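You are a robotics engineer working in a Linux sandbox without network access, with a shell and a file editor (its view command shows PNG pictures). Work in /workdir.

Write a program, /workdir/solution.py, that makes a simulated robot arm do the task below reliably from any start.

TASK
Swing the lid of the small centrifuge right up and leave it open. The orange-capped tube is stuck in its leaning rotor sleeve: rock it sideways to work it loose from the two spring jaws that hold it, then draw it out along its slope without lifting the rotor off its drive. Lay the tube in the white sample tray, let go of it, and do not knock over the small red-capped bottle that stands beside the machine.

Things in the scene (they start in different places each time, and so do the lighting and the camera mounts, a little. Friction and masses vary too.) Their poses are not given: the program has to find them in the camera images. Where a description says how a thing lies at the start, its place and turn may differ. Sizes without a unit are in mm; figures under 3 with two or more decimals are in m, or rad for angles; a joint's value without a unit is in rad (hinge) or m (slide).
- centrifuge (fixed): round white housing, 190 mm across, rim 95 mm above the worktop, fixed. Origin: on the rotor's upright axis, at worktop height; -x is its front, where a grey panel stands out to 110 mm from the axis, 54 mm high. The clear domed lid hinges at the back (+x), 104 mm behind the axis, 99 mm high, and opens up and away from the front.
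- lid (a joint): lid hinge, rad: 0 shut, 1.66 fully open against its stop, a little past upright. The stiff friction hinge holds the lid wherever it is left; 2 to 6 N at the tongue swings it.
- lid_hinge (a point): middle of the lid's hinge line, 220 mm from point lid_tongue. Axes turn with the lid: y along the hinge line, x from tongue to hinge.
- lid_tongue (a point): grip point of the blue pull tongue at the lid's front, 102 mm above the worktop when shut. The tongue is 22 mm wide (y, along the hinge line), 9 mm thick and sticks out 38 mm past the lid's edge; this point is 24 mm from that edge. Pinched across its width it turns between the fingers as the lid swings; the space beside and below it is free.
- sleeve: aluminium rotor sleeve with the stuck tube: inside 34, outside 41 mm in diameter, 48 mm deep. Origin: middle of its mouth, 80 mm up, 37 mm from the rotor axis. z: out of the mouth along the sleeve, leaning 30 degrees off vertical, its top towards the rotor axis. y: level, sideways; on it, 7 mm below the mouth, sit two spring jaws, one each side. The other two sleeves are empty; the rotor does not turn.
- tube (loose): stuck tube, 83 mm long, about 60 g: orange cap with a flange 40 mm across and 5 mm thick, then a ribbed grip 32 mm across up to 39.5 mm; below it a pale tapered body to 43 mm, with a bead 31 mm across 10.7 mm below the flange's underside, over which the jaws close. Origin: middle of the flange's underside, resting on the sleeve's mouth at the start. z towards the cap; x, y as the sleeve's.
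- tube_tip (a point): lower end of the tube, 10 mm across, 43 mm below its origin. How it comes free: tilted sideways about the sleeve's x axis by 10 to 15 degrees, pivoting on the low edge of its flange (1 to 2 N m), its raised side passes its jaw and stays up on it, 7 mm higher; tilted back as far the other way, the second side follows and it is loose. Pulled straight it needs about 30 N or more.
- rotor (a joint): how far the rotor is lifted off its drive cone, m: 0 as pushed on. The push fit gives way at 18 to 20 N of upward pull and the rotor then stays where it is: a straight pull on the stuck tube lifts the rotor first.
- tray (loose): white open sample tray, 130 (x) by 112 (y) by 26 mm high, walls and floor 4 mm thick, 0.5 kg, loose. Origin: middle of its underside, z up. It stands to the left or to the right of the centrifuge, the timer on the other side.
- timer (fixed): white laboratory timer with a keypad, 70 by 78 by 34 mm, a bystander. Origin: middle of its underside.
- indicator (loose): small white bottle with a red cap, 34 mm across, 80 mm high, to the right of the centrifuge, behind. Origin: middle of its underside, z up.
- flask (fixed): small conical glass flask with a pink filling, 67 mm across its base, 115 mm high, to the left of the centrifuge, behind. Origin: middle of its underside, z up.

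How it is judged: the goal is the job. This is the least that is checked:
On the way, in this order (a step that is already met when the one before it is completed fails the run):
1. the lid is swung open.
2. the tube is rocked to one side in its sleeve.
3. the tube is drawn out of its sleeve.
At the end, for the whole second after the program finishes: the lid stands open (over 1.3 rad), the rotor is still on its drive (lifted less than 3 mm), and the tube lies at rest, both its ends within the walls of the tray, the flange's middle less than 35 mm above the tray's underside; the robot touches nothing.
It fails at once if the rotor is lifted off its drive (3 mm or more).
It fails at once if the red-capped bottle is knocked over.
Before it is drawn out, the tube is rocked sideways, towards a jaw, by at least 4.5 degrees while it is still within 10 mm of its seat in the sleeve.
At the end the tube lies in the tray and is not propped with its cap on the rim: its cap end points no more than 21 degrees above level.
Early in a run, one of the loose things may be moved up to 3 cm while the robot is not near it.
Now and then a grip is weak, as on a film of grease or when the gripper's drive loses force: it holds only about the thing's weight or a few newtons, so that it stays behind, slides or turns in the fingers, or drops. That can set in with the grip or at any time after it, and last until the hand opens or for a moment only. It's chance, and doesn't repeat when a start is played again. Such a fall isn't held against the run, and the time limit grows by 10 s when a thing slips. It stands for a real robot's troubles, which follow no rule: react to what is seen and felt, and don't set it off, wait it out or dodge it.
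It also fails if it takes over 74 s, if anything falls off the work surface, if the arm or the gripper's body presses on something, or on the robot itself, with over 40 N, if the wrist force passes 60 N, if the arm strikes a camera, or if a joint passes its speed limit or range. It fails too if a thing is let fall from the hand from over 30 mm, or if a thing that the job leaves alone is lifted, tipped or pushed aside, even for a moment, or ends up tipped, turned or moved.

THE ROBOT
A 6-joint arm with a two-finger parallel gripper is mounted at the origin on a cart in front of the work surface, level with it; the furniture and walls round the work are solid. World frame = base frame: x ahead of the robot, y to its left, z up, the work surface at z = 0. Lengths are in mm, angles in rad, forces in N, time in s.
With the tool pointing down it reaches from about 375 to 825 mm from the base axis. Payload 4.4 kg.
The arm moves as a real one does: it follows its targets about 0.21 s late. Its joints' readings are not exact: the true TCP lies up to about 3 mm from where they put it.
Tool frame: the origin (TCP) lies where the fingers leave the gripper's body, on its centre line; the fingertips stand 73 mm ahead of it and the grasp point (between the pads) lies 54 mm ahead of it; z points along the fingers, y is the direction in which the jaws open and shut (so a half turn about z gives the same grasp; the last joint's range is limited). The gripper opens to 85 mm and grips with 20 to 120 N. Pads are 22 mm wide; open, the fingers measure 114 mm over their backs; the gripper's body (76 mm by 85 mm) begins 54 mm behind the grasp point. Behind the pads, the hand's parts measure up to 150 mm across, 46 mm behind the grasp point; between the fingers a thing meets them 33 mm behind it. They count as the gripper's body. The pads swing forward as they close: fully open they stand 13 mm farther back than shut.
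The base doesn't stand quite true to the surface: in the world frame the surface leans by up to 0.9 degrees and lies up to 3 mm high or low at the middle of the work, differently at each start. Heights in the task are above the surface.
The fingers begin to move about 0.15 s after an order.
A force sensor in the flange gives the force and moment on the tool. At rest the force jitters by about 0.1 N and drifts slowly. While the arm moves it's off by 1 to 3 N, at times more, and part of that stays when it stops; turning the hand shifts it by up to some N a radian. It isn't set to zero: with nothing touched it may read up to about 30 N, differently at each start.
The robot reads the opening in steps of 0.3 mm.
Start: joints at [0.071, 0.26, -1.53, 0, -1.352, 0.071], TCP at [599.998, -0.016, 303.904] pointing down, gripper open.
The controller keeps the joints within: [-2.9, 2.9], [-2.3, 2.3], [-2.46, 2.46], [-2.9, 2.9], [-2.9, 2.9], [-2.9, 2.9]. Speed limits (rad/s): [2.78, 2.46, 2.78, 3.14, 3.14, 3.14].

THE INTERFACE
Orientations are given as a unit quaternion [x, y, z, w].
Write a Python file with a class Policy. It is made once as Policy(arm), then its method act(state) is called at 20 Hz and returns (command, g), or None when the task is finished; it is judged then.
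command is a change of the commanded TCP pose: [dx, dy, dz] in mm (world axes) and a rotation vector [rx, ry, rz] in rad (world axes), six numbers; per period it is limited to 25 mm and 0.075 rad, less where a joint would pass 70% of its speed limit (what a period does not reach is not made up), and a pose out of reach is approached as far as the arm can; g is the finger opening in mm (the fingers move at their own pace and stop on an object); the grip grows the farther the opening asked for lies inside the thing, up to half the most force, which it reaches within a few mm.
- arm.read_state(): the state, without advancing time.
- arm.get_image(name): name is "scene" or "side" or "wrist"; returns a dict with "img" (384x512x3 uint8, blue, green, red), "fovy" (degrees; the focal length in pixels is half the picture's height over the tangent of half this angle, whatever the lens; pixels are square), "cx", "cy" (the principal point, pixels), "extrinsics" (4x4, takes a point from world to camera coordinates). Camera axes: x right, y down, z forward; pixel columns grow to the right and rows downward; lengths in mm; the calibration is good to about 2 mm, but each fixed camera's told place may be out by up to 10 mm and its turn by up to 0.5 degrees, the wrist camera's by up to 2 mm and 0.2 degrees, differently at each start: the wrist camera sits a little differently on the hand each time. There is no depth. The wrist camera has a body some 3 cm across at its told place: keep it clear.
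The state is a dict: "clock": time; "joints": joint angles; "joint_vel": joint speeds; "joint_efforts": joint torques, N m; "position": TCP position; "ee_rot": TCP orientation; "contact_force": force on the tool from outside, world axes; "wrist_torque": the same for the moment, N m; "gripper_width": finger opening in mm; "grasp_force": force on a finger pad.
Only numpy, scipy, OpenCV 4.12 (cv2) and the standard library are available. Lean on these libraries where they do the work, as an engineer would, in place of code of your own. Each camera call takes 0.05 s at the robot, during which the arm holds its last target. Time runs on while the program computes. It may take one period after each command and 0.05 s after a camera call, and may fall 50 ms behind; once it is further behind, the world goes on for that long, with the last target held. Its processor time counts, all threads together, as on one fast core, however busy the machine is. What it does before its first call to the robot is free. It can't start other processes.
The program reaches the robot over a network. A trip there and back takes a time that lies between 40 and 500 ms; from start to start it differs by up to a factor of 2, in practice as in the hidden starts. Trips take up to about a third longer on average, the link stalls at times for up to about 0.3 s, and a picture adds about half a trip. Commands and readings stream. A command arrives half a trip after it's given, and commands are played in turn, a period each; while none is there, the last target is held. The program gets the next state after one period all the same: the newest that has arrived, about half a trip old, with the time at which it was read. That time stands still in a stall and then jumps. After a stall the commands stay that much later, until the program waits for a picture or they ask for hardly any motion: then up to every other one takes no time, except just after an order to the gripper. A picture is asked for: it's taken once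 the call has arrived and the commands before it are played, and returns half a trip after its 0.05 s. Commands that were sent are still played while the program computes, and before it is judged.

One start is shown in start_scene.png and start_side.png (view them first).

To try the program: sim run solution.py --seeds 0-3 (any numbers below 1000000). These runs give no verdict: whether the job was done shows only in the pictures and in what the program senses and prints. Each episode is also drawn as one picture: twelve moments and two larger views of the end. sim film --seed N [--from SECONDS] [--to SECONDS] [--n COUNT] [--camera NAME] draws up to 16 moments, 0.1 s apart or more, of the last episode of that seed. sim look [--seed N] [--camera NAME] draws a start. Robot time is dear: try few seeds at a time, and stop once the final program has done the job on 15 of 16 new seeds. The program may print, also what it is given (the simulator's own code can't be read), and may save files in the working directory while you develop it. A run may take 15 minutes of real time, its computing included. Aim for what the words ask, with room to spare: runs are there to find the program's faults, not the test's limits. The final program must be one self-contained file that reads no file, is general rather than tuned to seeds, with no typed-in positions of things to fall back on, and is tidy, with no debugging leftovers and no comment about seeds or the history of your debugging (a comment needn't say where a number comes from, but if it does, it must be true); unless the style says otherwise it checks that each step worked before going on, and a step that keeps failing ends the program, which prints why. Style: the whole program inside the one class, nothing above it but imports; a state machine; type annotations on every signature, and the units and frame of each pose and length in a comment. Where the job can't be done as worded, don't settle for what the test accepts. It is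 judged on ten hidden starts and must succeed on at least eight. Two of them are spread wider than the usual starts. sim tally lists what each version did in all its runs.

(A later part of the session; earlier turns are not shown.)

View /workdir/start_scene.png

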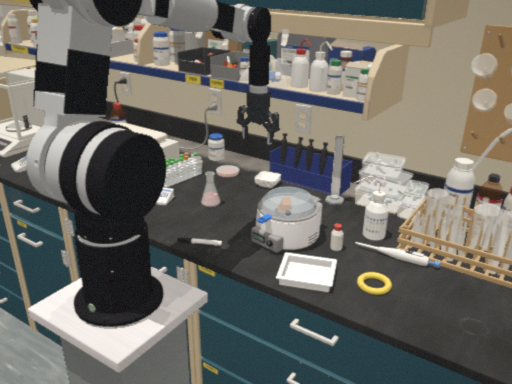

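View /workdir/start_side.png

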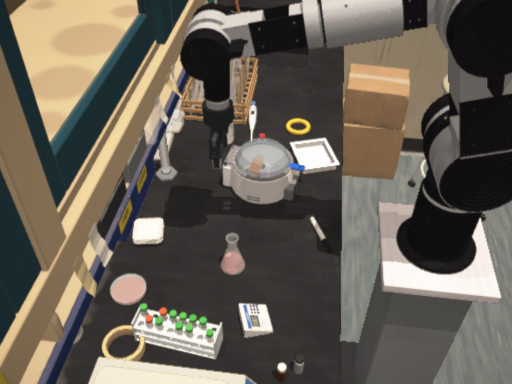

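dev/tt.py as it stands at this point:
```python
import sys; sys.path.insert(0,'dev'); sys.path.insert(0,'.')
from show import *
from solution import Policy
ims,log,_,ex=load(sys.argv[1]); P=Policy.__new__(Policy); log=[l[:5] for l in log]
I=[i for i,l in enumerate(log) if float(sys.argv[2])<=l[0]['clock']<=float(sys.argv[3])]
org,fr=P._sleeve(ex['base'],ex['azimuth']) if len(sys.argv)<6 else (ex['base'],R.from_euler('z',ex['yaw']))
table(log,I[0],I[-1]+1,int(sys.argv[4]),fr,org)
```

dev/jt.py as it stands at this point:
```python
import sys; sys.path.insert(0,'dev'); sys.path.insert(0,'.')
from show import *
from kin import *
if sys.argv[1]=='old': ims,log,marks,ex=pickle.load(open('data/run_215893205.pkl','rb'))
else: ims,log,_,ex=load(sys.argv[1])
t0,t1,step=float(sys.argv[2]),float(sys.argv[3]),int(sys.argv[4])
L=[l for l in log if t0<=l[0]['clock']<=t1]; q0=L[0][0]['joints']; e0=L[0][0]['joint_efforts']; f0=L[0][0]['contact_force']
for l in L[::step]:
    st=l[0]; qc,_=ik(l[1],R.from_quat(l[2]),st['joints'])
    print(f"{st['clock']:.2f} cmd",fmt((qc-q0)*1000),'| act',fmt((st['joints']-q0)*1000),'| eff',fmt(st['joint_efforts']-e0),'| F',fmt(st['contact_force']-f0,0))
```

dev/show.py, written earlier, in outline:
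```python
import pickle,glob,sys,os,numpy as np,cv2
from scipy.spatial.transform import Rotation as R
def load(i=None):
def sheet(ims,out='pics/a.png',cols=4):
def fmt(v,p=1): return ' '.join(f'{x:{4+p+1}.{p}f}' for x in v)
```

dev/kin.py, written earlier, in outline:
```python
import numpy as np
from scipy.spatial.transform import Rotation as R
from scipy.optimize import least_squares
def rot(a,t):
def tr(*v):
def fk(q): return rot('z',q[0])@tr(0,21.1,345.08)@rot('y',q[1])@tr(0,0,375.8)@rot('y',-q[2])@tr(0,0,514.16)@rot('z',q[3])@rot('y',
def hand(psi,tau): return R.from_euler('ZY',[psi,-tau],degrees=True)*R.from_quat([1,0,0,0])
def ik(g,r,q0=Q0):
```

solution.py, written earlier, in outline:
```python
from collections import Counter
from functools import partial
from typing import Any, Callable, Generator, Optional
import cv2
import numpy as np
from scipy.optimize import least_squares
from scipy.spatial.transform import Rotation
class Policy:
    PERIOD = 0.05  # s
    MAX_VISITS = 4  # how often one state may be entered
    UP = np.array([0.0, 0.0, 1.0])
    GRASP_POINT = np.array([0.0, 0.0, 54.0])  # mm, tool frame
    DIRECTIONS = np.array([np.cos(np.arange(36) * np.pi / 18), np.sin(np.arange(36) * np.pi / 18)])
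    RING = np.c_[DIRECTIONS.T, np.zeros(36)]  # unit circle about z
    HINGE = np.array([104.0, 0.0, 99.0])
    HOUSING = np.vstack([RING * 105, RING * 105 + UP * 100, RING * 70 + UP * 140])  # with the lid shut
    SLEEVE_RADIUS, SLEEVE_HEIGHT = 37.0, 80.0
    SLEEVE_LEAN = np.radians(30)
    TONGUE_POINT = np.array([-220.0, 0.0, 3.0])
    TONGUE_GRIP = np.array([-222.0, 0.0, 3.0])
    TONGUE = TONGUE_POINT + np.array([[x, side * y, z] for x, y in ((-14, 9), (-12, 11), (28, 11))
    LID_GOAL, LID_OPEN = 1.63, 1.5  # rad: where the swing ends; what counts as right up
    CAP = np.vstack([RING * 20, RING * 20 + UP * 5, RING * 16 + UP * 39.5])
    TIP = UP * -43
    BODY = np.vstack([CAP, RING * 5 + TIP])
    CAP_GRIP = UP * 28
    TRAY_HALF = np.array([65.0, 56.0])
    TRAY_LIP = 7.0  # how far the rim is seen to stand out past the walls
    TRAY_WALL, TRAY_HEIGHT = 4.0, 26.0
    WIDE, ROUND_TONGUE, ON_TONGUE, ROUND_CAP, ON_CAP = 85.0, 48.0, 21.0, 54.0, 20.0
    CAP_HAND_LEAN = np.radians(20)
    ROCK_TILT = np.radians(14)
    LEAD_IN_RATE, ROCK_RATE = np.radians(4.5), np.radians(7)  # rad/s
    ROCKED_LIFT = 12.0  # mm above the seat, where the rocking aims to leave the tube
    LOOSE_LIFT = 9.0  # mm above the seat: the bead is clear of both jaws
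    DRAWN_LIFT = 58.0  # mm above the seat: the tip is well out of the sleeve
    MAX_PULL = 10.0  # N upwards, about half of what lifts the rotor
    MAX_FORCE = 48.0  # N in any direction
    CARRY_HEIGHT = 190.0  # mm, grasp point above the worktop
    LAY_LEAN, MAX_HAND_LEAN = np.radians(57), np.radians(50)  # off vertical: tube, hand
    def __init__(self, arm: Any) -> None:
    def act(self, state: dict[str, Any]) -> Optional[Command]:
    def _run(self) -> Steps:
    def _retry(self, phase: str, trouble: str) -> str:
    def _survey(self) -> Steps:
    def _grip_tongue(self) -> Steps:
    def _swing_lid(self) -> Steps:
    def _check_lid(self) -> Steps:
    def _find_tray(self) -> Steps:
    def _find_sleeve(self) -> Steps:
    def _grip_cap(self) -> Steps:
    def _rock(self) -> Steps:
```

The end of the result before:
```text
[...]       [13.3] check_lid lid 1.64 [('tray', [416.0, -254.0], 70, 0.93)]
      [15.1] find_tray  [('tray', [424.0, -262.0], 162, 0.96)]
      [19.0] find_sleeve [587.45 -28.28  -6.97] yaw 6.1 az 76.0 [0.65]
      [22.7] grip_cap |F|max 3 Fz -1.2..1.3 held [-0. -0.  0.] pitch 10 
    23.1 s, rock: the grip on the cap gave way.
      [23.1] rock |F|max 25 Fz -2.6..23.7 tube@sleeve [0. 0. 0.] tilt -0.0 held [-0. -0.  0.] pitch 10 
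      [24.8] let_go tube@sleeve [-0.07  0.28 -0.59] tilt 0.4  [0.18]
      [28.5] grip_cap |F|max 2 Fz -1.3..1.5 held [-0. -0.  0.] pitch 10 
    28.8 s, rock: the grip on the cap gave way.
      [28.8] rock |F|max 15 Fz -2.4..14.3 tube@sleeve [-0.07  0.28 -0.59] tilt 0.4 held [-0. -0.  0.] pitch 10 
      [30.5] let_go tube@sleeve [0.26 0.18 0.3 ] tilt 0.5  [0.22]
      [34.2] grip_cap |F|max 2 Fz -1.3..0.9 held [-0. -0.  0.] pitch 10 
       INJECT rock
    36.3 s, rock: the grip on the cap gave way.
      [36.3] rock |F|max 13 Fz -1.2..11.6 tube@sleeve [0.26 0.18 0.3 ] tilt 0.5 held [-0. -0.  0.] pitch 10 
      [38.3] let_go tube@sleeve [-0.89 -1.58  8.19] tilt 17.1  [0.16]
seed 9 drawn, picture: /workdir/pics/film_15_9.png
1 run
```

```bash
cd /workdir; C="cut -c1-38,40-64,87-170"; python3 dev/tt.py 218206302 22.5 23.5 1 | $C; python3 dev/tt.py 218056037 22.7 23.5 1 | $C; echo; python3 dev/tt.py 217915651 5.0 8.4 3 w | $C; python3 dev/jt.py 217915651 5.0 8.4 3 | cut -c1-140; echo; python3 dev/tt.py 217915651 59.5 63 3 w | $C; python3 - <<'E'
import sys; sys.path.insert(0,'dev')
from show import *
from kin import *
for i in ['218206302','216898070','217646607']:
  ims,log,_,ex=load(i); out=[]
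  for l in log:
    q=l[0]['joints']; T=rot('z',q[0])@tr(0,21.1,345.08)@rot('y',q[1])@tr(0,0,375.8)@rot('y',-q[2])@tr(0,0,514.16)@rot('z',q[3])
    out.append((T[0,3],l[4],l[0]['clock'],T[:3,3],(T@tr(0,-63.8,0))[:3,3]))
  for ph in ('survey','swing_lid','check_lid','find_sleeve','grip_cap','rock','let_go'):
    o=[x for x in out if x[1]==ph]
    if o: print(i,max(o,key=lambda x:max(x[3][0],x[4][0]))[1:])
E
sim film --seed 9 --from 38.4 --to 38.9 --n 2 --camera side
```

View /workdir/pics/film_15_9.png

```text
22.50 cmd    0.0   -0.6   28.4   0.0 |err    1.4    0.9   -0.8 .1 | F    0.3   -0.2   -0.2 M    0.00    0.00    0.00 | w 54.1 g 0 grip_cap
22.55 cmd    0.0   -0.7   28.5   0.2 |err    1.1    0.7   -0.5 .0 | F   -0.1   -0.4    0.6 M    0.01   -0.00   -0.00 | w 54.1 g 0 grip_cap
22.59 cmd   -0.0   -0.9   28.6   0.4 |err    0.9    0.6   -0.4 .0 | F   -0.2   -0.7    0.1 M   -0.01    0.01   -0.00 | w 52.7 g 0 grip_cap
22.65 cmd    0.0   -1.0   28.7   0.7 |err    0.7    0.5   -0.2 .0 | F   -0.3   -0.3    0.2 M   -0.00   -0.00   -0.00 | w 44.5 g 0 grip_cap
22.69 cmd    0.0   -1.1   28.7   0.9 |err    0.6    0.5   -0.2 .0 | F   -0.3   -0.5    0.1 M   -0.01    0.00    0.00 | w 38.2 g 0 grip_cap
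22.74 cmd    0.1   -1.2   29.0   1.2 |err    0.5    0.9   -0.3 .0 | F    7.8    8.2   24.0 M    1.22   -0.77   -0.10 | w 31.1 g 37 rock
22.80 cmd    0.1   -1.3   29.1   1.5 |err    0.4    1.0   -0.1 .0 | F    1.4    7.8    8.0 M    1.46   -0.09   -0.27 | w 30.6 g 59 rock
22.85 cmd    0.1   -1.5   29.2   1.8 |err    0.4    1.0   -0.1 .0 | F    0.9    6.8    6.5 M    1.24   -0.05   -0.22 | w 30.6 g 59 rock
22.89 cmd    0.1   -1.6   29.3   2.1 |err    0.4    1.1   -0.2 .0 | F    1.7    6.0    8.8 M    1.07   -0.16   -0.20 | w 30.6 g 59 rock
22.94 cmd    0.1   -1.8   29.4   2.4 |err    0.4    1.2   -0.3 .0 | F    0.9    4.1    1.5 M    0.56   -0.14   -0.11 | w 30.6 g 59 rock
23.00 cmd    0.1   -2.0   29.5   2.7 |err    0.4    1.2   -0.3 .0 | F    0.5    3.0   -2.2 M    0.39   -0.10   -0.10 | w 30.8 g 46 rock
23.04 cmd    0.1   -2.1   29.6   3.0 |err    0.4    1.2   -0.4 .0 | F    0.1    3.8   -0.2 M    0.47   -0.05   -0.10 | w 31.7 g 10 rock
23.09 cmd    0.1   -2.1   29.6   3.0 |err    0.4    1.2   -0.3 .0 | F   -0.4    4.0    1.0 M    0.54   -0.02   -0.11 | w 31.9 g 3 let_go
23.14 cmd    0.1   -2.1   29.6   3.0 |err    0.4    1.0   -0.2 .0 | F   -0.2    4.4    0.7 M    0.72   -0.02   -0.12 | w 31.9 g 3 let_go
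23.20 cmd    0.1   -2.1   29.6   3.0 |err    0.3    0.8   -0.1 .0 | F   -0.8    4.7    0.4 M    0.73   -0.01   -0.11 | w 32.5 g 2 let_go
23.25 cmd    0.1   -2.1   29.6   3.0 |err    0.3    0.5    0.0 .0 | F    0.0    4.9    0.3 M    0.72    0.00   -0.13 | w 33.3 g 2 let_go
23.30 cmd    0.1   -2.1   29.6   3.0 |err    0.2    0.1    0.0 .0 | F   -0.2    4.4    0.4 M    0.71    0.00   -0.12 | w 34.1 g 2 let_go
23.34 cmd    0.1   -2.1   29.6   3.0 |err    0.1   -0.4   -0.1 .0 | F   -0.1    0.5   -0.9 M    0.06   -0.03   -0.01 | w 36.0 g 0 let_go
23.39 cmd    0.1   -2.1   29.6   3.0 |err    0.0   -1.0   -0.2 .0 | F   -0.3   -0.3   -0.1 M   -0.07   -0.01    0.00 | w 42.9 g 0 let_go
23.44 cmd    0.1   -2.1   29.6   3.0 |err   -0.1   -1.0   -0.3 .0 | F    0.3    0.4    0.1 M   -0.06   -0.01    0.00 | w 50.2 g 0 let_go
23.49 cmd    0.1   -2.1   29.6   3.0 |err   -0.1   -0.8   -0.2 .0 | F    0.3   -0.2    0.6 M   -0.04   -0.01    0.01 | w 57.6 g 0 let_go
22.71 cmd   -0.0   -1.1   28.7   0.0 |err    0.5    0.4   -0.0 .0 | F    0.3    0.1   -0.0 M    0.00    0.00    0.00 | w 37.1 g 0 grip_cap
22.76 cmd    0.0   -1.3   28.9   0.3 |err    0.5    0.4   -0.1 .0 | F    0.3    1.5   18.8 M    0.20    0.47   -0.05 | w 30.6 g 58 rock
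22.81 cmd    0.0   -1.4   29.0   0.6 |err    0.5    0.3    0.0 .0 | F    0.1    0.8    6.6 M    0.07    0.13   -0.02 | w 30.6 g 59 rock
22.87 cmd    0.0   -1.6   29.1   0.9 |err    0.6    0.3    0.1 .0 | F   -0.3    0.8    4.0 M   -0.01    0.08   -0.02 | w 30.6 g 59 rock
22.91 cmd    0.0   -1.8   29.2   1.2 |err    0.6    0.4    0.0 .0 | F    0.7    0.5    5.3 M   -0.16    0.00    0.00 | w 30.6 g 59 rock
22.96 cmd    0.0   -2.0   29.3   1.5 |err    0.7    0.3   -0.0 .0 | F    0.9   -1.6    3.9 M   -0.58   -0.10    0.05 | w 30.6 g 59 rock
23.01 cmd    0.0   -2.1   29.4   1.8 |err    0.6    0.4   -0.0 .0 | F    0.4   -3.7   -1.6 M   -1.02   -0.08    0.11 | w 31.1 g 32 rock
23.06 cmd    0.0   -2.3   29.5   2.1 |err    0.6    0.6   -0.0 .0 | F    0.4   -2.0   -0.5 M   -0.77   -0.07    0.10 | w 31.9 g 9 rock
23.11 cmd    0.0   -2.3   29.5   2.1 |err    0.5    0.6    0.1 .0 | F    0.5   -2.0   -0.0 M   -0.66   -0.06    0.09 | w 31.9 g 6 let_go
23.16 cmd    0.0   -2.3   29.5   2.1 |err    0.5    0.5    0.1 .0 | F    0.7   -1.5    0.2 M   -0.51   -0.04    0.07 | w 32.2 g 6 let_go
23.21 cmd    0.0   -2.3   29.5   2.1 |err    0.5    0.5    0.1 .0 | F    0.6   -1.1    0.4 M   -0.41   -0.05    0.04 | w 32.2 g 6 let_go
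23.26 cmd    0.0   -2.3   29.5   2.1 |err    0.4    0.4    0.1 .0 | F    0.5   -0.5    0.5 M   -0.28   -0.05    0.03 | w 32.5 g 6 let_go
23.31 cmd    0.0   -2.3   29.5   2.1 |err    0.3    0.1    0.1 .0 | F    0.3    1.1    0.5 M   -0.03   -0.02   -0.01 | w 32.5 g 6 let_go
23.36 cmd    0.0   -2.3   29.5   2.1 |err    0.2   -0.1   -0.1 .0 | F    0.1    0.4   -0.1 M   -0.02    0.01    0.01 | w 34.7 g 0 let_go
23.41 cmd    0.0   -2.3   29.5   2.1 |err    0.0   -0.3   -0.3 .1 | F   -0.3    0.3    0.2 M   -0.04   -0.01    0.03 | w 42.0 g 0 let_go
23.46 cmd    0.0   -2.3   29.5   2.1 |err   -0.2   -0.2   -0.4 .1 | F   -0.0   -0.0    0.5 M   -0.03    0.01    0.03 | w 49.4 g 0 let_go

 5.00 cmd -118.7   -0.6  101.6   0.0 |err    0.6   -0.1    0.8 .0 | F   -4.1   10.9    5.1 M    0.00    0.00    0.00 | w 21.6 g 27 grip_tongue
 5.15 cmd -118.7   -0.5  101.7  -0.0 |err    0.6   -0.2    0.7 .0 | F   -4.4   11.2    5.0 M    0.00    0.01   -0.00 | w 21.6 g 27 swing_lid
 5.30 cmd -118.8    0.0  103.2  -0.0 |err    0.7   -0.7   -0.7 .0 | F   -3.9   11.0    4.4 M   -0.00    0.01    0.00 | w 21.6 g 27 swing_lid
 5.45 cmd -118.9    0.5  106.2   0.0 |err    0.8   -1.2   -3.8 .0 | F   -3.9   10.7    4.6 M   -0.01    0.01   -0.01 | w 21.6 g 27 swing_lid
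 5.60 cmd -118.8    1.0  110.8   0.0 |err    0.7   -1.6   -8.5 .0 | F   -4.0   10.8    4.5 M   -0.01    0.01    0.00 | w 21.6 g 27 swing_lid
 5.75 cmd -118.5    1.4  116.9   0.0 |err    0.3   -2.2  -13.7 .1 | F    4.7   12.2   -6.9 M    0.13   -1.38    0.06 | w 21.6 g 27 swing_lid
 5.90 cmd -117.9    1.8  124.3   0.0 |err   -0.2   -2.4  -17.7 .2 | F   -1.9    1.8   -8.3 M   -1.72   -0.06    0.15 | w 21.6 g 27 swing_lid
 6.05 cmd -116.8    2.0  132.8  -0.0 |err   -0.8   -2.5  -20.2 .2 | F   -2.3   -3.3   -8.7 M   -2.53    0.14    0.02 | w 21.6 g 27 swing_lid
 6.20 cmd -115.2    2.0  142.5  -0.0 |err   -1.7   -2.6  -22.5 .2 | F   -3.7   -7.3   -8.4 M   -3.19    0.17    0.03 | w 21.6 g 27 swing_lid
 6.35 cmd -112.9    2.1  153.0  -0.0 |err   -2.9   -2.7  -24.7 .2 | F   -2.0   -9.5   -8.5 M   -3.57    0.06    0.00 | w 21.6 g 27 swing_lid
 6.50 cmd -109.7    2.1  164.3   0.0 |err   -4.7   -2.8  -26.8 .2 | F   10.1   -8.0  -10.3 M   -3.34   -1.93    0.02 | w 21.6 g 27 swing_lid
 6.65 cmd -105.3    2.1  176.2  -0.0 |err   -7.1   -2.9  -28.1 .1 | F   22.0  -11.6  -12.3 M   -4.02   -3.97   -0.03 | w 21.6 g 27 swing_lid
 6.80 cmd  -99.9    2.1  188.3   0.0 |err  -10.5   -3.1  -30.2 .1 | F   25.1   -8.5  -15.3 M   -3.39   -4.70    0.02 | w 21.6 g 27 swing_lid
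 6.95 cmd  -93.5    2.2  200.6   0.0 |err  -13.6   -3.2  -31.3 .1 | F   16.3   -8.1  -14.0 M   -3.53   -3.00   -0.01 | w 21.6 g 27 swing_lid
 7.10 cmd  -86.4    2.2  213.1  -0.0 |err  -16.7   -3.3  -32.5 .1 | F    6.8   -9.9  -10.8 M   -3.67   -1.47    0.02 | w 21.6 g 27 swing_lid
 7.25 cmd  -78.3    2.1  225.5   0.0 |err  -18.9   -3.3  -31.8 .1 | F   -0.6  -17.2   -7.1 M   -4.81   -0.18   -0.03 | w 21.6 g 28 swing_lid
 7.40 cmd  -69.4    1.8  237.6   0.0 |err  -19.6   -2.9  -28.7 .0 | F   -5.9  -33.0   -4.1 M   -7.41    0.74   -0.42 | w 21.6 g 29 swing_lid
 7.55 cmd  -59.4    1.2  249.3   0.0 |err  -21.9   -2.2  -28.1 .1 | F   -3.1  -42.5   -6.8 M   -9.19    0.15   -0.72 | w 21.6 g 30 swing_lid
 7.70 cmd  -48.5    0.6  260.3  -0.0 |err  -24.3   -1.5  -27.4 .2 | F   -1.3  -53.3   -7.9 M  -10.94    0.06   -1.02 | w 21.6 g 31 swing_lid
 7.85 cmd  -36.8    0.0  270.5   0.0 |err  -25.7   -1.1  -25.0 .2 | F    3.6  -52.0  -12.6 M  -10.62   -0.64   -1.02 | w 21.6 g 31 swing_lid
 8.00 cmd  -28.6   -0.4  276.6  -0.0 |err  -22.0   -0.8  -17.4 .2 | F   22.3  -46.9  -31.1 M   -9.78   -3.17   -0.97 | w 21.6 g 28 check_lid
 8.15 cmd  -28.6   -0.4  276.6  -0.0 |err  -10.6   -1.0   -6.4 .1 | F   10.1  -44.7  -19.3 M   -9.25   -1.37   -1.05 | w 21.6 g 29 check_lid
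 8.30 cmd  -28.6   -0.4  276.6  -0.0 |err   -2.8    0.2    0.1 .1 | F    2.8  -10.3   -4.2 M   -3.92   -1.12   -0.04 | w 33.6 g 0 check_lid
5.00 cmd    0.0    1.3   -0.3    0.8   -0.0   -0.4 | act    0.0    0.0    0.0    0.0    0.0    0.0 | eff    0.0    0.0    0.0    0.0    0.0 
5.15 cmd    0.4    1.1   -0.4    0.8   -0.1   -0.0 | act    0.0    0.0   -0.0    0.0   -0.0   -0.0 | eff   -0.0    0.1   -0.0    0.0    0.1 
5.30 cmd    1.8   -2.6   -1.1    0.2   -1.5    1.7 | act    0.0   -0.0   -0.0    0.0   -0.1   -0.0 | eff    0.7   -0.6   -0.1   -0.0    0.0 
5.45 cmd    3.6  -10.2   -2.4   -1.2   -4.6    4.2 | act   -0.0   -0.0   -0.0    0.1   -0.0   -0.1 | eff    6.5  -16.1   -1.7   -0.3   -0.6 
5.60 cmd    5.8  -21.4   -4.1   -3.2   -9.2    7.5 | act    0.0    0.0   -0.0    0.0   -0.0   -0.1 | eff   15.7  -60.2   -6.1   -1.4   -2.9 
5.75 cmd    8.2  -35.5   -5.6   -5.9  -15.3   11.2 | act   -0.0   -2.8   -1.3    0.0    0.1    1.2 | eff   27.2  -82.8   -2.9   -3.5   -7.3 
5.90 cmd   10.6  -52.0   -6.8   -9.1  -22.9   15.2 | act    0.2  -12.9   -4.4   -0.1   -1.0    3.8 | eff   34.6  -75.2    5.8   -6.6  -12.1 
6.05 cmd   12.6  -70.1   -6.9  -12.9  -31.7   18.9 | act    2.0  -27.1   -6.1   -3.3   -7.2    7.9 | eff   35.7  -69.5    4.6   -5.1  -11.1 
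6.20 cmd   14.3  -89.1   -5.7  -17.2  -41.6   22.6 | act    4.0  -43.4   -7.2   -7.3  -14.9   11.7 | eff   37.1  -67.8    6.3   -4.1  -10.8 
6.35 cmd   15.7 -107.9   -2.6  -21.9  -52.3   25.9 | act    5.8  -61.2   -7.6  -11.6  -23.6   15.4 | eff   38.0  -65.9    8.3   -3.4  -10.7 
6.50 cmd   16.7 -125.7    3.2  -26.9  -63.4   28.9 | act    7.7  -80.2   -7.5  -16.5  -32.7   19.8 | eff   42.6  -73.5   20.5   -2.5  -14.5 
6.65 cmd   17.2 -140.9   12.1  -32.2  -74.4   31.2 | act   10.6 -101.7   -7.4  -23.4  -41.7   23.6 | eff   39.9  -49.5   41.7    0.2  -17.9 
6.80 cmd   17.0 -153.3   24.0  -37.7  -84.8   32.8 | act   11.8 -120.7   -5.7  -28.0  -50.4   26.4 | eff   40.1  -45.8   56.4   -0.4  -20.1 
6.95 cmd   16.3 -163.3   38.4  -43.4  -94.5   33.8 | act   12.4 -135.9    2.5  -32.7  -63.8   28.7 | eff   39.4  -48.7   56.8   -1.3  -16.4 
7.10 cmd   15.1 -170.8   55.0  -49.1 -103.3   34.3 | act   12.5 -148.3   13.2  -37.4  -76.5   30.3 | eff   37.6  -49.0   62.3   -2.3  -13.4 
7.25 cmd   13.3 -175.1   73.9  -54.9 -110.9   33.9 | act   12.5 -159.0   28.9  -43.5  -90.8   32.3 | eff   45.0  -53.7   72.2   -1.4  -10.4 
7.40 cmd   10.3 -176.5   94.8  -60.5 -117.0   32.3 | act   12.4 -168.5   48.9  -51.9 -103.2   33.0 | eff   37.7  -39.4   66.0    2.4   -6.9 
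7.55 cmd    6.2 -174.3  117.7  -65.9 -121.2   29.3 | act   12.4 -173.7   66.6  -59.7 -111.0   33.0 | eff   23.8  -41.5   73.6    5.3   -6.8 
7.70 cmd    1.5 -168.6  142.2  -71.1 -123.3   25.8 | act   11.9 -174.9   86.7  -67.7 -117.8   32.9 | eff   12.1  -42.4   75.5    8.3   -5.6 
7.85 cmd   -3.7 -159.6  167.9  -76.1 -123.2   21.7 | act    8.2 -174.9  109.2  -73.0 -121.4   31.3 | eff   15.6  -12.7   75.5    7.8   -7.0 
8.00 cmd   -7.4 -151.6  185.6  -79.3 -121.7   18.8 | act    3.4 -174.4  133.4  -78.1 -121.2   27.7 | eff   16.5   29.7   76.3    7.5   -9.7 
8.15 cmd   -7.4 -151.6  185.6  -79.3 -121.7   18.8 | act   -1.4 -167.7  158.6  -82.0 -121.4   24.0 | eff   16.2   18.8   69.5    6.2   -9.4 
8.30 cmd   -7.4 -151.6  185.6  -79.3 -121.7   18.8 | act   -3.4 -159.8  177.4  -83.0 -121.2   22.7 | eff    6.1   -2.9   47.0    4.2   -8.7 

59.53 cmd -178.3  -64.4   57.5   0.0 |err   22.4    0.2    2.9 .2 | F    0.2   -0.1    0.3 M    0.00    0.00    0.00 | w 48.0 g 0 pick_up
59.68 cmd -178.3  -64.4   57.5   0.0 |err   22.3    0.2    2.5 .2 | F    0.2    0.2    0.4 M    0.00    0.00   -0.00 | w 48.0 g 0 pick_up
59.83 cmd -178.3  -64.4   57.5   0.0 |err   22.4    0.3    2.6 .2 | F    0.1    0.3    0.5 M    0.01    0.02   -0.01 | w 48.0 g 0 pick_up
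59.98 cmd -178.3  -64.4   57.5   0.0 |err   22.5    0.3    2.6 .2 | F    0.1    0.5    0.6 M    0.03    0.01   -0.01 | w 48.0 g 0 pick_up
60.13 cmd -178.3  -64.4   57.5   0.0 |err   22.4    0.3    2.6 .2 | F    0.1    0.3    0.7 M    0.03    0.02   -0.02 | w 48.0 g 0 pick_up
60.28 cmd -178.3  -64.4   57.5   0.0 |err   22.4    0.3    2.6 .2 | F   -0.0    0.6    0.6 M    0.03    0.02   -0.00 | w 48.0 g 0 pick_up
60.43 cmd -178.3  -64.4   57.5   0.0 |err   22.4    0.2    2.6 .2 | F   -0.2    0.4    0.5 M    0.03    0.03   -0.01 | w 48.0 g 0 pick_up
60.58 cmd -178.3  -64.4   57.5   0.0 |err   22.4    0.3    2.6 .2 | F    0.1    0.5    0.6 M    0.03    0.02   -0.01 | w 48.0 g 0 pick_up
60.73 cmd -178.3  -64.4   57.5   0.0 |err   22.4    0.2    2.5 .2 | F   -0.1    0.2    0.2 M    0.02    0.03   -0.01 | w 48.0 g 0 pick_up
60.88 cmd -178.3  -64.4   57.5   0.0 |err   22.4    0.2    2.6 .2 | F    0.0    0.5    0.4 M    0.02    0.02   -0.01 | w 48.0 g 0 pick_up
61.03 cmd -155.9  -64.2   60.0   0.3 |err    0.0   -0.0    0.0 .2 | F    0.1    0.3    0.6 M    0.02    0.03   -0.02 | w 48.0 g 0 pick_up
61.18 cmd -156.0  -64.2   59.7   0.3 |err    0.1   -0.0    0.3 .2 | F   -0.0    0.6    0.7 M    0.03    0.02   -0.01 | w 48.0 g 0 pick_up
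61.33 cmd -156.2  -64.1   59.2   0.3 |err    0.3   -0.0    0.9 .2 | F    0.2    0.4    0.7 M    0.02    0.02   -0.00 | w 48.0 g 0 pick_up
61.48 cmd -156.5  -64.1   58.3   0.3 |err    0.8   -0.1    1.8 .2 | F   -0.1    0.5    0.3 M    0.01    0.05   -0.00 | w 48.0 g 0 pick_up
61.63 cmd -156.9  -64.0   57.2   0.3 |err    1.9    0.0    3.0 .2 | F    0.3    0.1    0.0 M    0.02    0.00   -0.01 | w 48.0 g 0 pick_up
61.78 cmd -157.4  -64.0   55.9   0.3 |err    3.1    0.1    4.6 .2 | F   -0.4    0.0    0.1 M    0.01    0.04   -0.02 | w 48.0 g 0 pick_up
61.93 cmd -158.0  -63.9   54.4   0.3 |err    4.3    0.2    6.1 .2 | F    0.3    0.2    0.1 M    0.00   -0.00   -0.01 | w 48.0 g 0 pick_up
62.08 cmd -158.6  -63.8   52.8   0.3 |err    4.4    0.2    5.8 .2 | F    0.1   -0.4    0.1 M    0.01    0.01   -0.01 | w 48.0 g 0 pick_up
62.23 cmd -155.4  -63.7   56.8   0.3 |err   -0.1   -0.2   -1.0 .2 | F  -15.5   -1.9   58.1 M    0.25    1.20    0.12 | w 48.0 g 29 pick_up
218206302 ('survey', 0.1667, array([ 595.5,   63.6,  595.9]), array([600.1,  -0.0, 595.9]))
218206302 ('swing_lid', 10.7917, array([ 566.5,   36.0,  632.8]), array([567.8, -27.7, 630.5]))
218206302 ('check_lid', 11.6417, array([ 566.6,   36.8,  633.7]), array([567.9, -27.0, 631.3]))
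218206302 ('find_sleeve', 18.8333, array([569.8, -88.1, 525.1]), array([ 550.4, -144.9,  503.4]))
218206302 ('grip_cap', 34.1083, array([592.7, -58.1, 447.2]), array([ 573.8, -115.5,  426.7]))
218206302 ('rock', 36.2083, array([666.2, -81.1, 440.0]), array([ 647.6, -138.5,  419.5]))
218206302 ('let_go', 37.3583, array([675.3, -95.4, 471.9]), array([ 657.0, -152.9,  451.2]))
216898070 ('survey', 0.3083, array([ 595.5,   63.6,  595.9]), array([ 600.1,    0.0,  595.9]))
216898070 ('swing_lid', 10.7917, array([ 545.6,  140.2,  633.2]), array([ 559.3,   77.9,  634.2]))
216898070 ('check_lid', 11.5833, array([ 545.7,  139.6,  633.2]), array([ 559.4,   77.3,  634.3]))
216898070 ('find_sleeve', 17.7167, array([ 529.7,  138.1,  597.1]), array([ 542.8,   75.7,  594.7]))
216898070 ('grip_cap', 22.4333, array([ 548.2,   51.3,  443.8]), array([538.8,  -8.1, 422.5]))
216898070 ('rock', 25.0333, array([ 631.3,   15.8,  441.6]), array([618.4, -41.8, 417.5]))
217646607 ('survey', 0.0, array([ 595.5,   63.6,  595.9]), array([600.1,  -0.0, 595.9]))
217646607 ('swing_lid', 11.0583, array([ 530.7,   80.5,  631.0]), array([ 538.9,   17.5,  637.6]))
217646607 ('check_lid', 12.0667, array([ 533.0,   80.0,  633.3]), array([ 541.1,   17.0,  639.9]))
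217646607 ('find_sleeve', 18.5833, array([ 518.4,   78.0,  598.4]), array([ 524.8,   14.5,  596.1]))
217646607 ('grip_cap', 46.4, array([531.6, -89.5, 433.5]), array([ 501.7, -136.2,  402.0]))
217646607 ('rock', 48.3917, array([622.9,  -2.3, 457.2]), array([612.8, -63.3, 441.4]))
217646607 ('let_go', 34.6833, array([525.2, -16.1, 503.8]), array([513.0, -76.2, 486.2]))
picture: /workdir/pics/part_1_9.png
```

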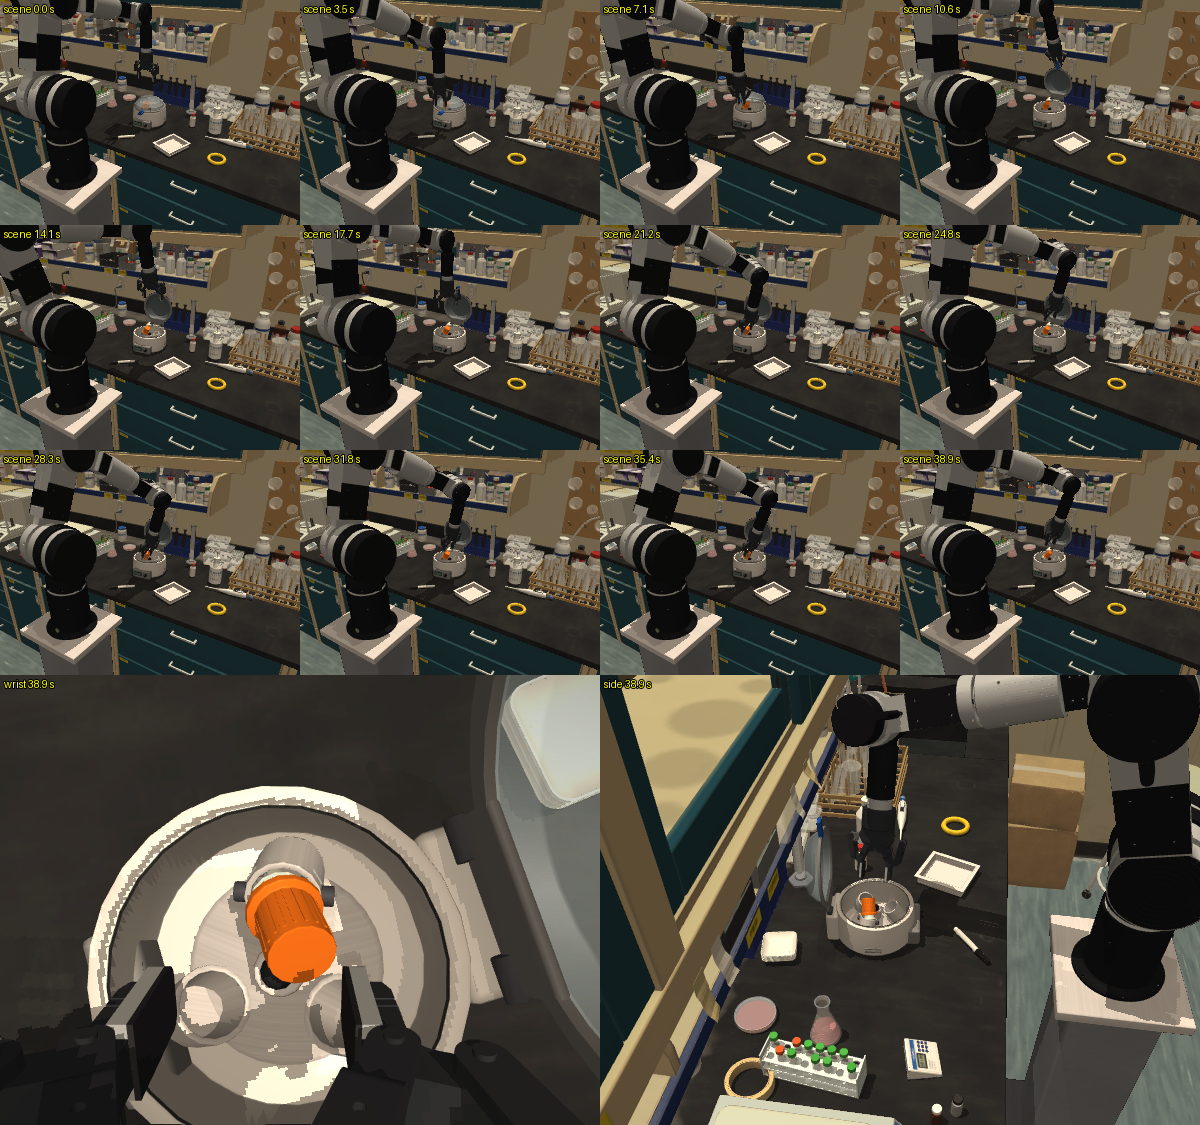

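```bash
cd /workdir; cat > dev/off3.py <<'E'
import sys,time; sys.path.insert(0,'dev'); sys.path.insert(0,'.')
from show import *
from kin import *
from solution import Policy
P=Policy.__new__(Policy)
ims,log,_,ex=load('218206302')
for l in log[-4:]:
    st=l[0]; q=st['joints']; T=rot('z',q[0])@tr(0,21.1,345.08)@rot('y',q[1])@tr(0,0,375.8)@rot('y',-q[2])@tr(0,0,514.16)@rot('z',q[3])
    print(st['clock'],T[:3,3],T[:3,1],(T@tr(0,-63.8,0))[:3,3],'cmd',l[1]-R.from_quat(l[2]).apply([0,0,347]))
old=pickle.load(open('data/run_215893205.pkl','rb'))[0]; out=[]
for k in (0,1):
    v=old[k][1]; im=cv2.resize(v['img'],None,fx=2,fy=2,interpolation=cv2.INTER_CUBIC)
    for x,z,c in ((750,550,(0,0,255)),(750,500,(0,255,0)),(800,550,(255,0,0))):
        p=(P._project(v,np.array([[x,-400,z],[x,600,z]],float))*2).astype(int); cv2.line(im,tuple(p[0].tolist()),tuple(p[1].tolist()),c,1)
    out.append(im)
cv2.imwrite('pics/a.png',np.hstack(out))
for cx,cy,yaw in ((583,62,-5),(538,-30,-11),(576,82,10),(519,-152,2),(500,0,12)):
  for name,f in (('old',lambda a:a/4),('new',lambda a:.38*(1-np.cos(a)))):
    P.base=np.array([cx,cy,0.]); q=Q0; Q=[]
    for a in np.linspace(0,1.63,12):
        g=P._lid_points(P.base,np.radians(yaw),a,P.TONGUE_GRIP); q=ik(g,P._hand(np.radians(yaw),f(a)),q)[0]; Q.append(q)
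    D=np.diff(Q,axis=0)*1000; print(cx,cy,yaw,name,*[f'j{j+1} '+' '.join(f'{d:.0f}' for d in D[:,j])+' |' for j in (0,2,3,4)])
E
python3 dev/off3.py
```

View /workdir/pics/a.png

```text
38.6833 [578.2 -93.2 522.4] [ 0.3  0.9  0.3] [ 558.5 -149.8  500.6] cmd [ 619.9 -168.4  482.1]
38.7333 [579.6 -93.9 522.9] [ 0.3  0.9  0.3] [ 559.8 -150.5  501.0] cmd [ 636.3 -172.6  475.4]
38.7833 [583.7 -95.4 523.9] [ 0.3  0.9  0.3] [ 564.0 -152.0  501.9] cmd [ 652.3 -176.4  468.3]
38.8333 [591.1 -97.9 524.6] [ 0.3  0.9  0.3] [ 571.4 -154.4  502.6] cmd [ 667.0 -179.7  461.4]
583 62 -5 old j1 7 4 0 -3 -6 -8 -10 -11 -11 -11 -10 | j3 -5 12 28 40 49 55 58 60 58 56 51 | j4 -14 -14 -14 -13 -12 -11 -10 -10 -9 -9 -10 | j5 -33 -32 -27 -19 -11 -1 8 17 25 34 42 |
583 62 -5 new j1 -1 -2 -4 -5 -6 -6 -7 -7 -7 -7 -7 | j3 26 36 44 49 53 53 51 48 42 36 29 | j4 -2 -4 -7 -9 -11 -12 -14 -15 -16 -17 -18 | j5 -67 -56 -43 -30 -15 -0 14 29 42 55 66 |
538 -30 -11 old j1 7 3 0 -3 -5 -8 -9 -10 -10 -10 -9 | j3 -3 15 30 42 50 55 58 58 56 52 47 | j4 -12 -12 -11 -11 -10 -9 -8 -8 -8 -8 -8 | j5 -41 -37 -30 -20 -9 1 11 21 30 39 47 |
538 -30 -11 new j1 -1 -2 -3 -4 -5 -6 -6 -7 -7 -7 -7 | j3 28 38 45 51 53 53 51 46 40 34 26 | j4 -1 -4 -6 -7 -9 -10 -11 -12 -13 -14 -15 | j5 -72 -59 -45 -30 -14 2 17 32 46 59 70 |
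576 82 10 old j1 1 1 0 -0 -1 -1 -2 -2 -2 -2 -2 | j3 -4 14 29 42 51 57 60 61 60 57 53 | j4 -2 -2 -2 -2 -2 -2 -2 -1 -1 -1 -1 | j5 -34 -32 -26 -19 -10 -1 8 17 26 34 42 |
576 82 10 new j1 -0 -0 -1 -1 -1 -1 -1 -1 -1 -1 -1 | j3 27 37 45 51 54 55 53 50 44 38 31 | j4 -0 -1 -1 -1 -2 -2 -2 -2 -2 -3 -3 | j5 -68 -56 -43 -29 -14 0 15 29 43 55 67 |
519 -152 2 old j1 -7 -4 -0 3 6 8 10 11 11 11 10 | j3 2 19 33 44 51 56 58 58 56 52 47 | j4 13 13 12 12 11 10 9 9 8 8 8 | j5 -43 -40 -32 -23 -13 -2 8 18 27 36 44 |
519 -152 2 new j1 1 2 4 5 6 6 7 7 7 7 7 | j3 28 38 46 51 54 55 52 48 42 36 29 | j4 1 4 6 8 10 11 12 13 14 15 16 | j5 -71 -60 -47 -32 -17 -2 13 28 42 55 66 |
500 0 12 old j1 -4 -2 -0 2 3 5 6 6 6 6 6 | j3 3 20 35 45 53 57 58 57 54 50 45 | j4 7 7 7 6 6 5 5 4 4 4 4 | j5 -50 -43 -33 -21 -9 2 13 23 33 42 50 |
500 0 12 new j1 1 1 2 3 3 4 4 4 4 4 4 | j3 30 40 48 53 55 55 52 47 41 34 26 | j4 1 2 3 4 5 6 7 7 7 8 8 | j5 -76 -62 -47 -31 -14 2 18 33 47 60 71 |
```

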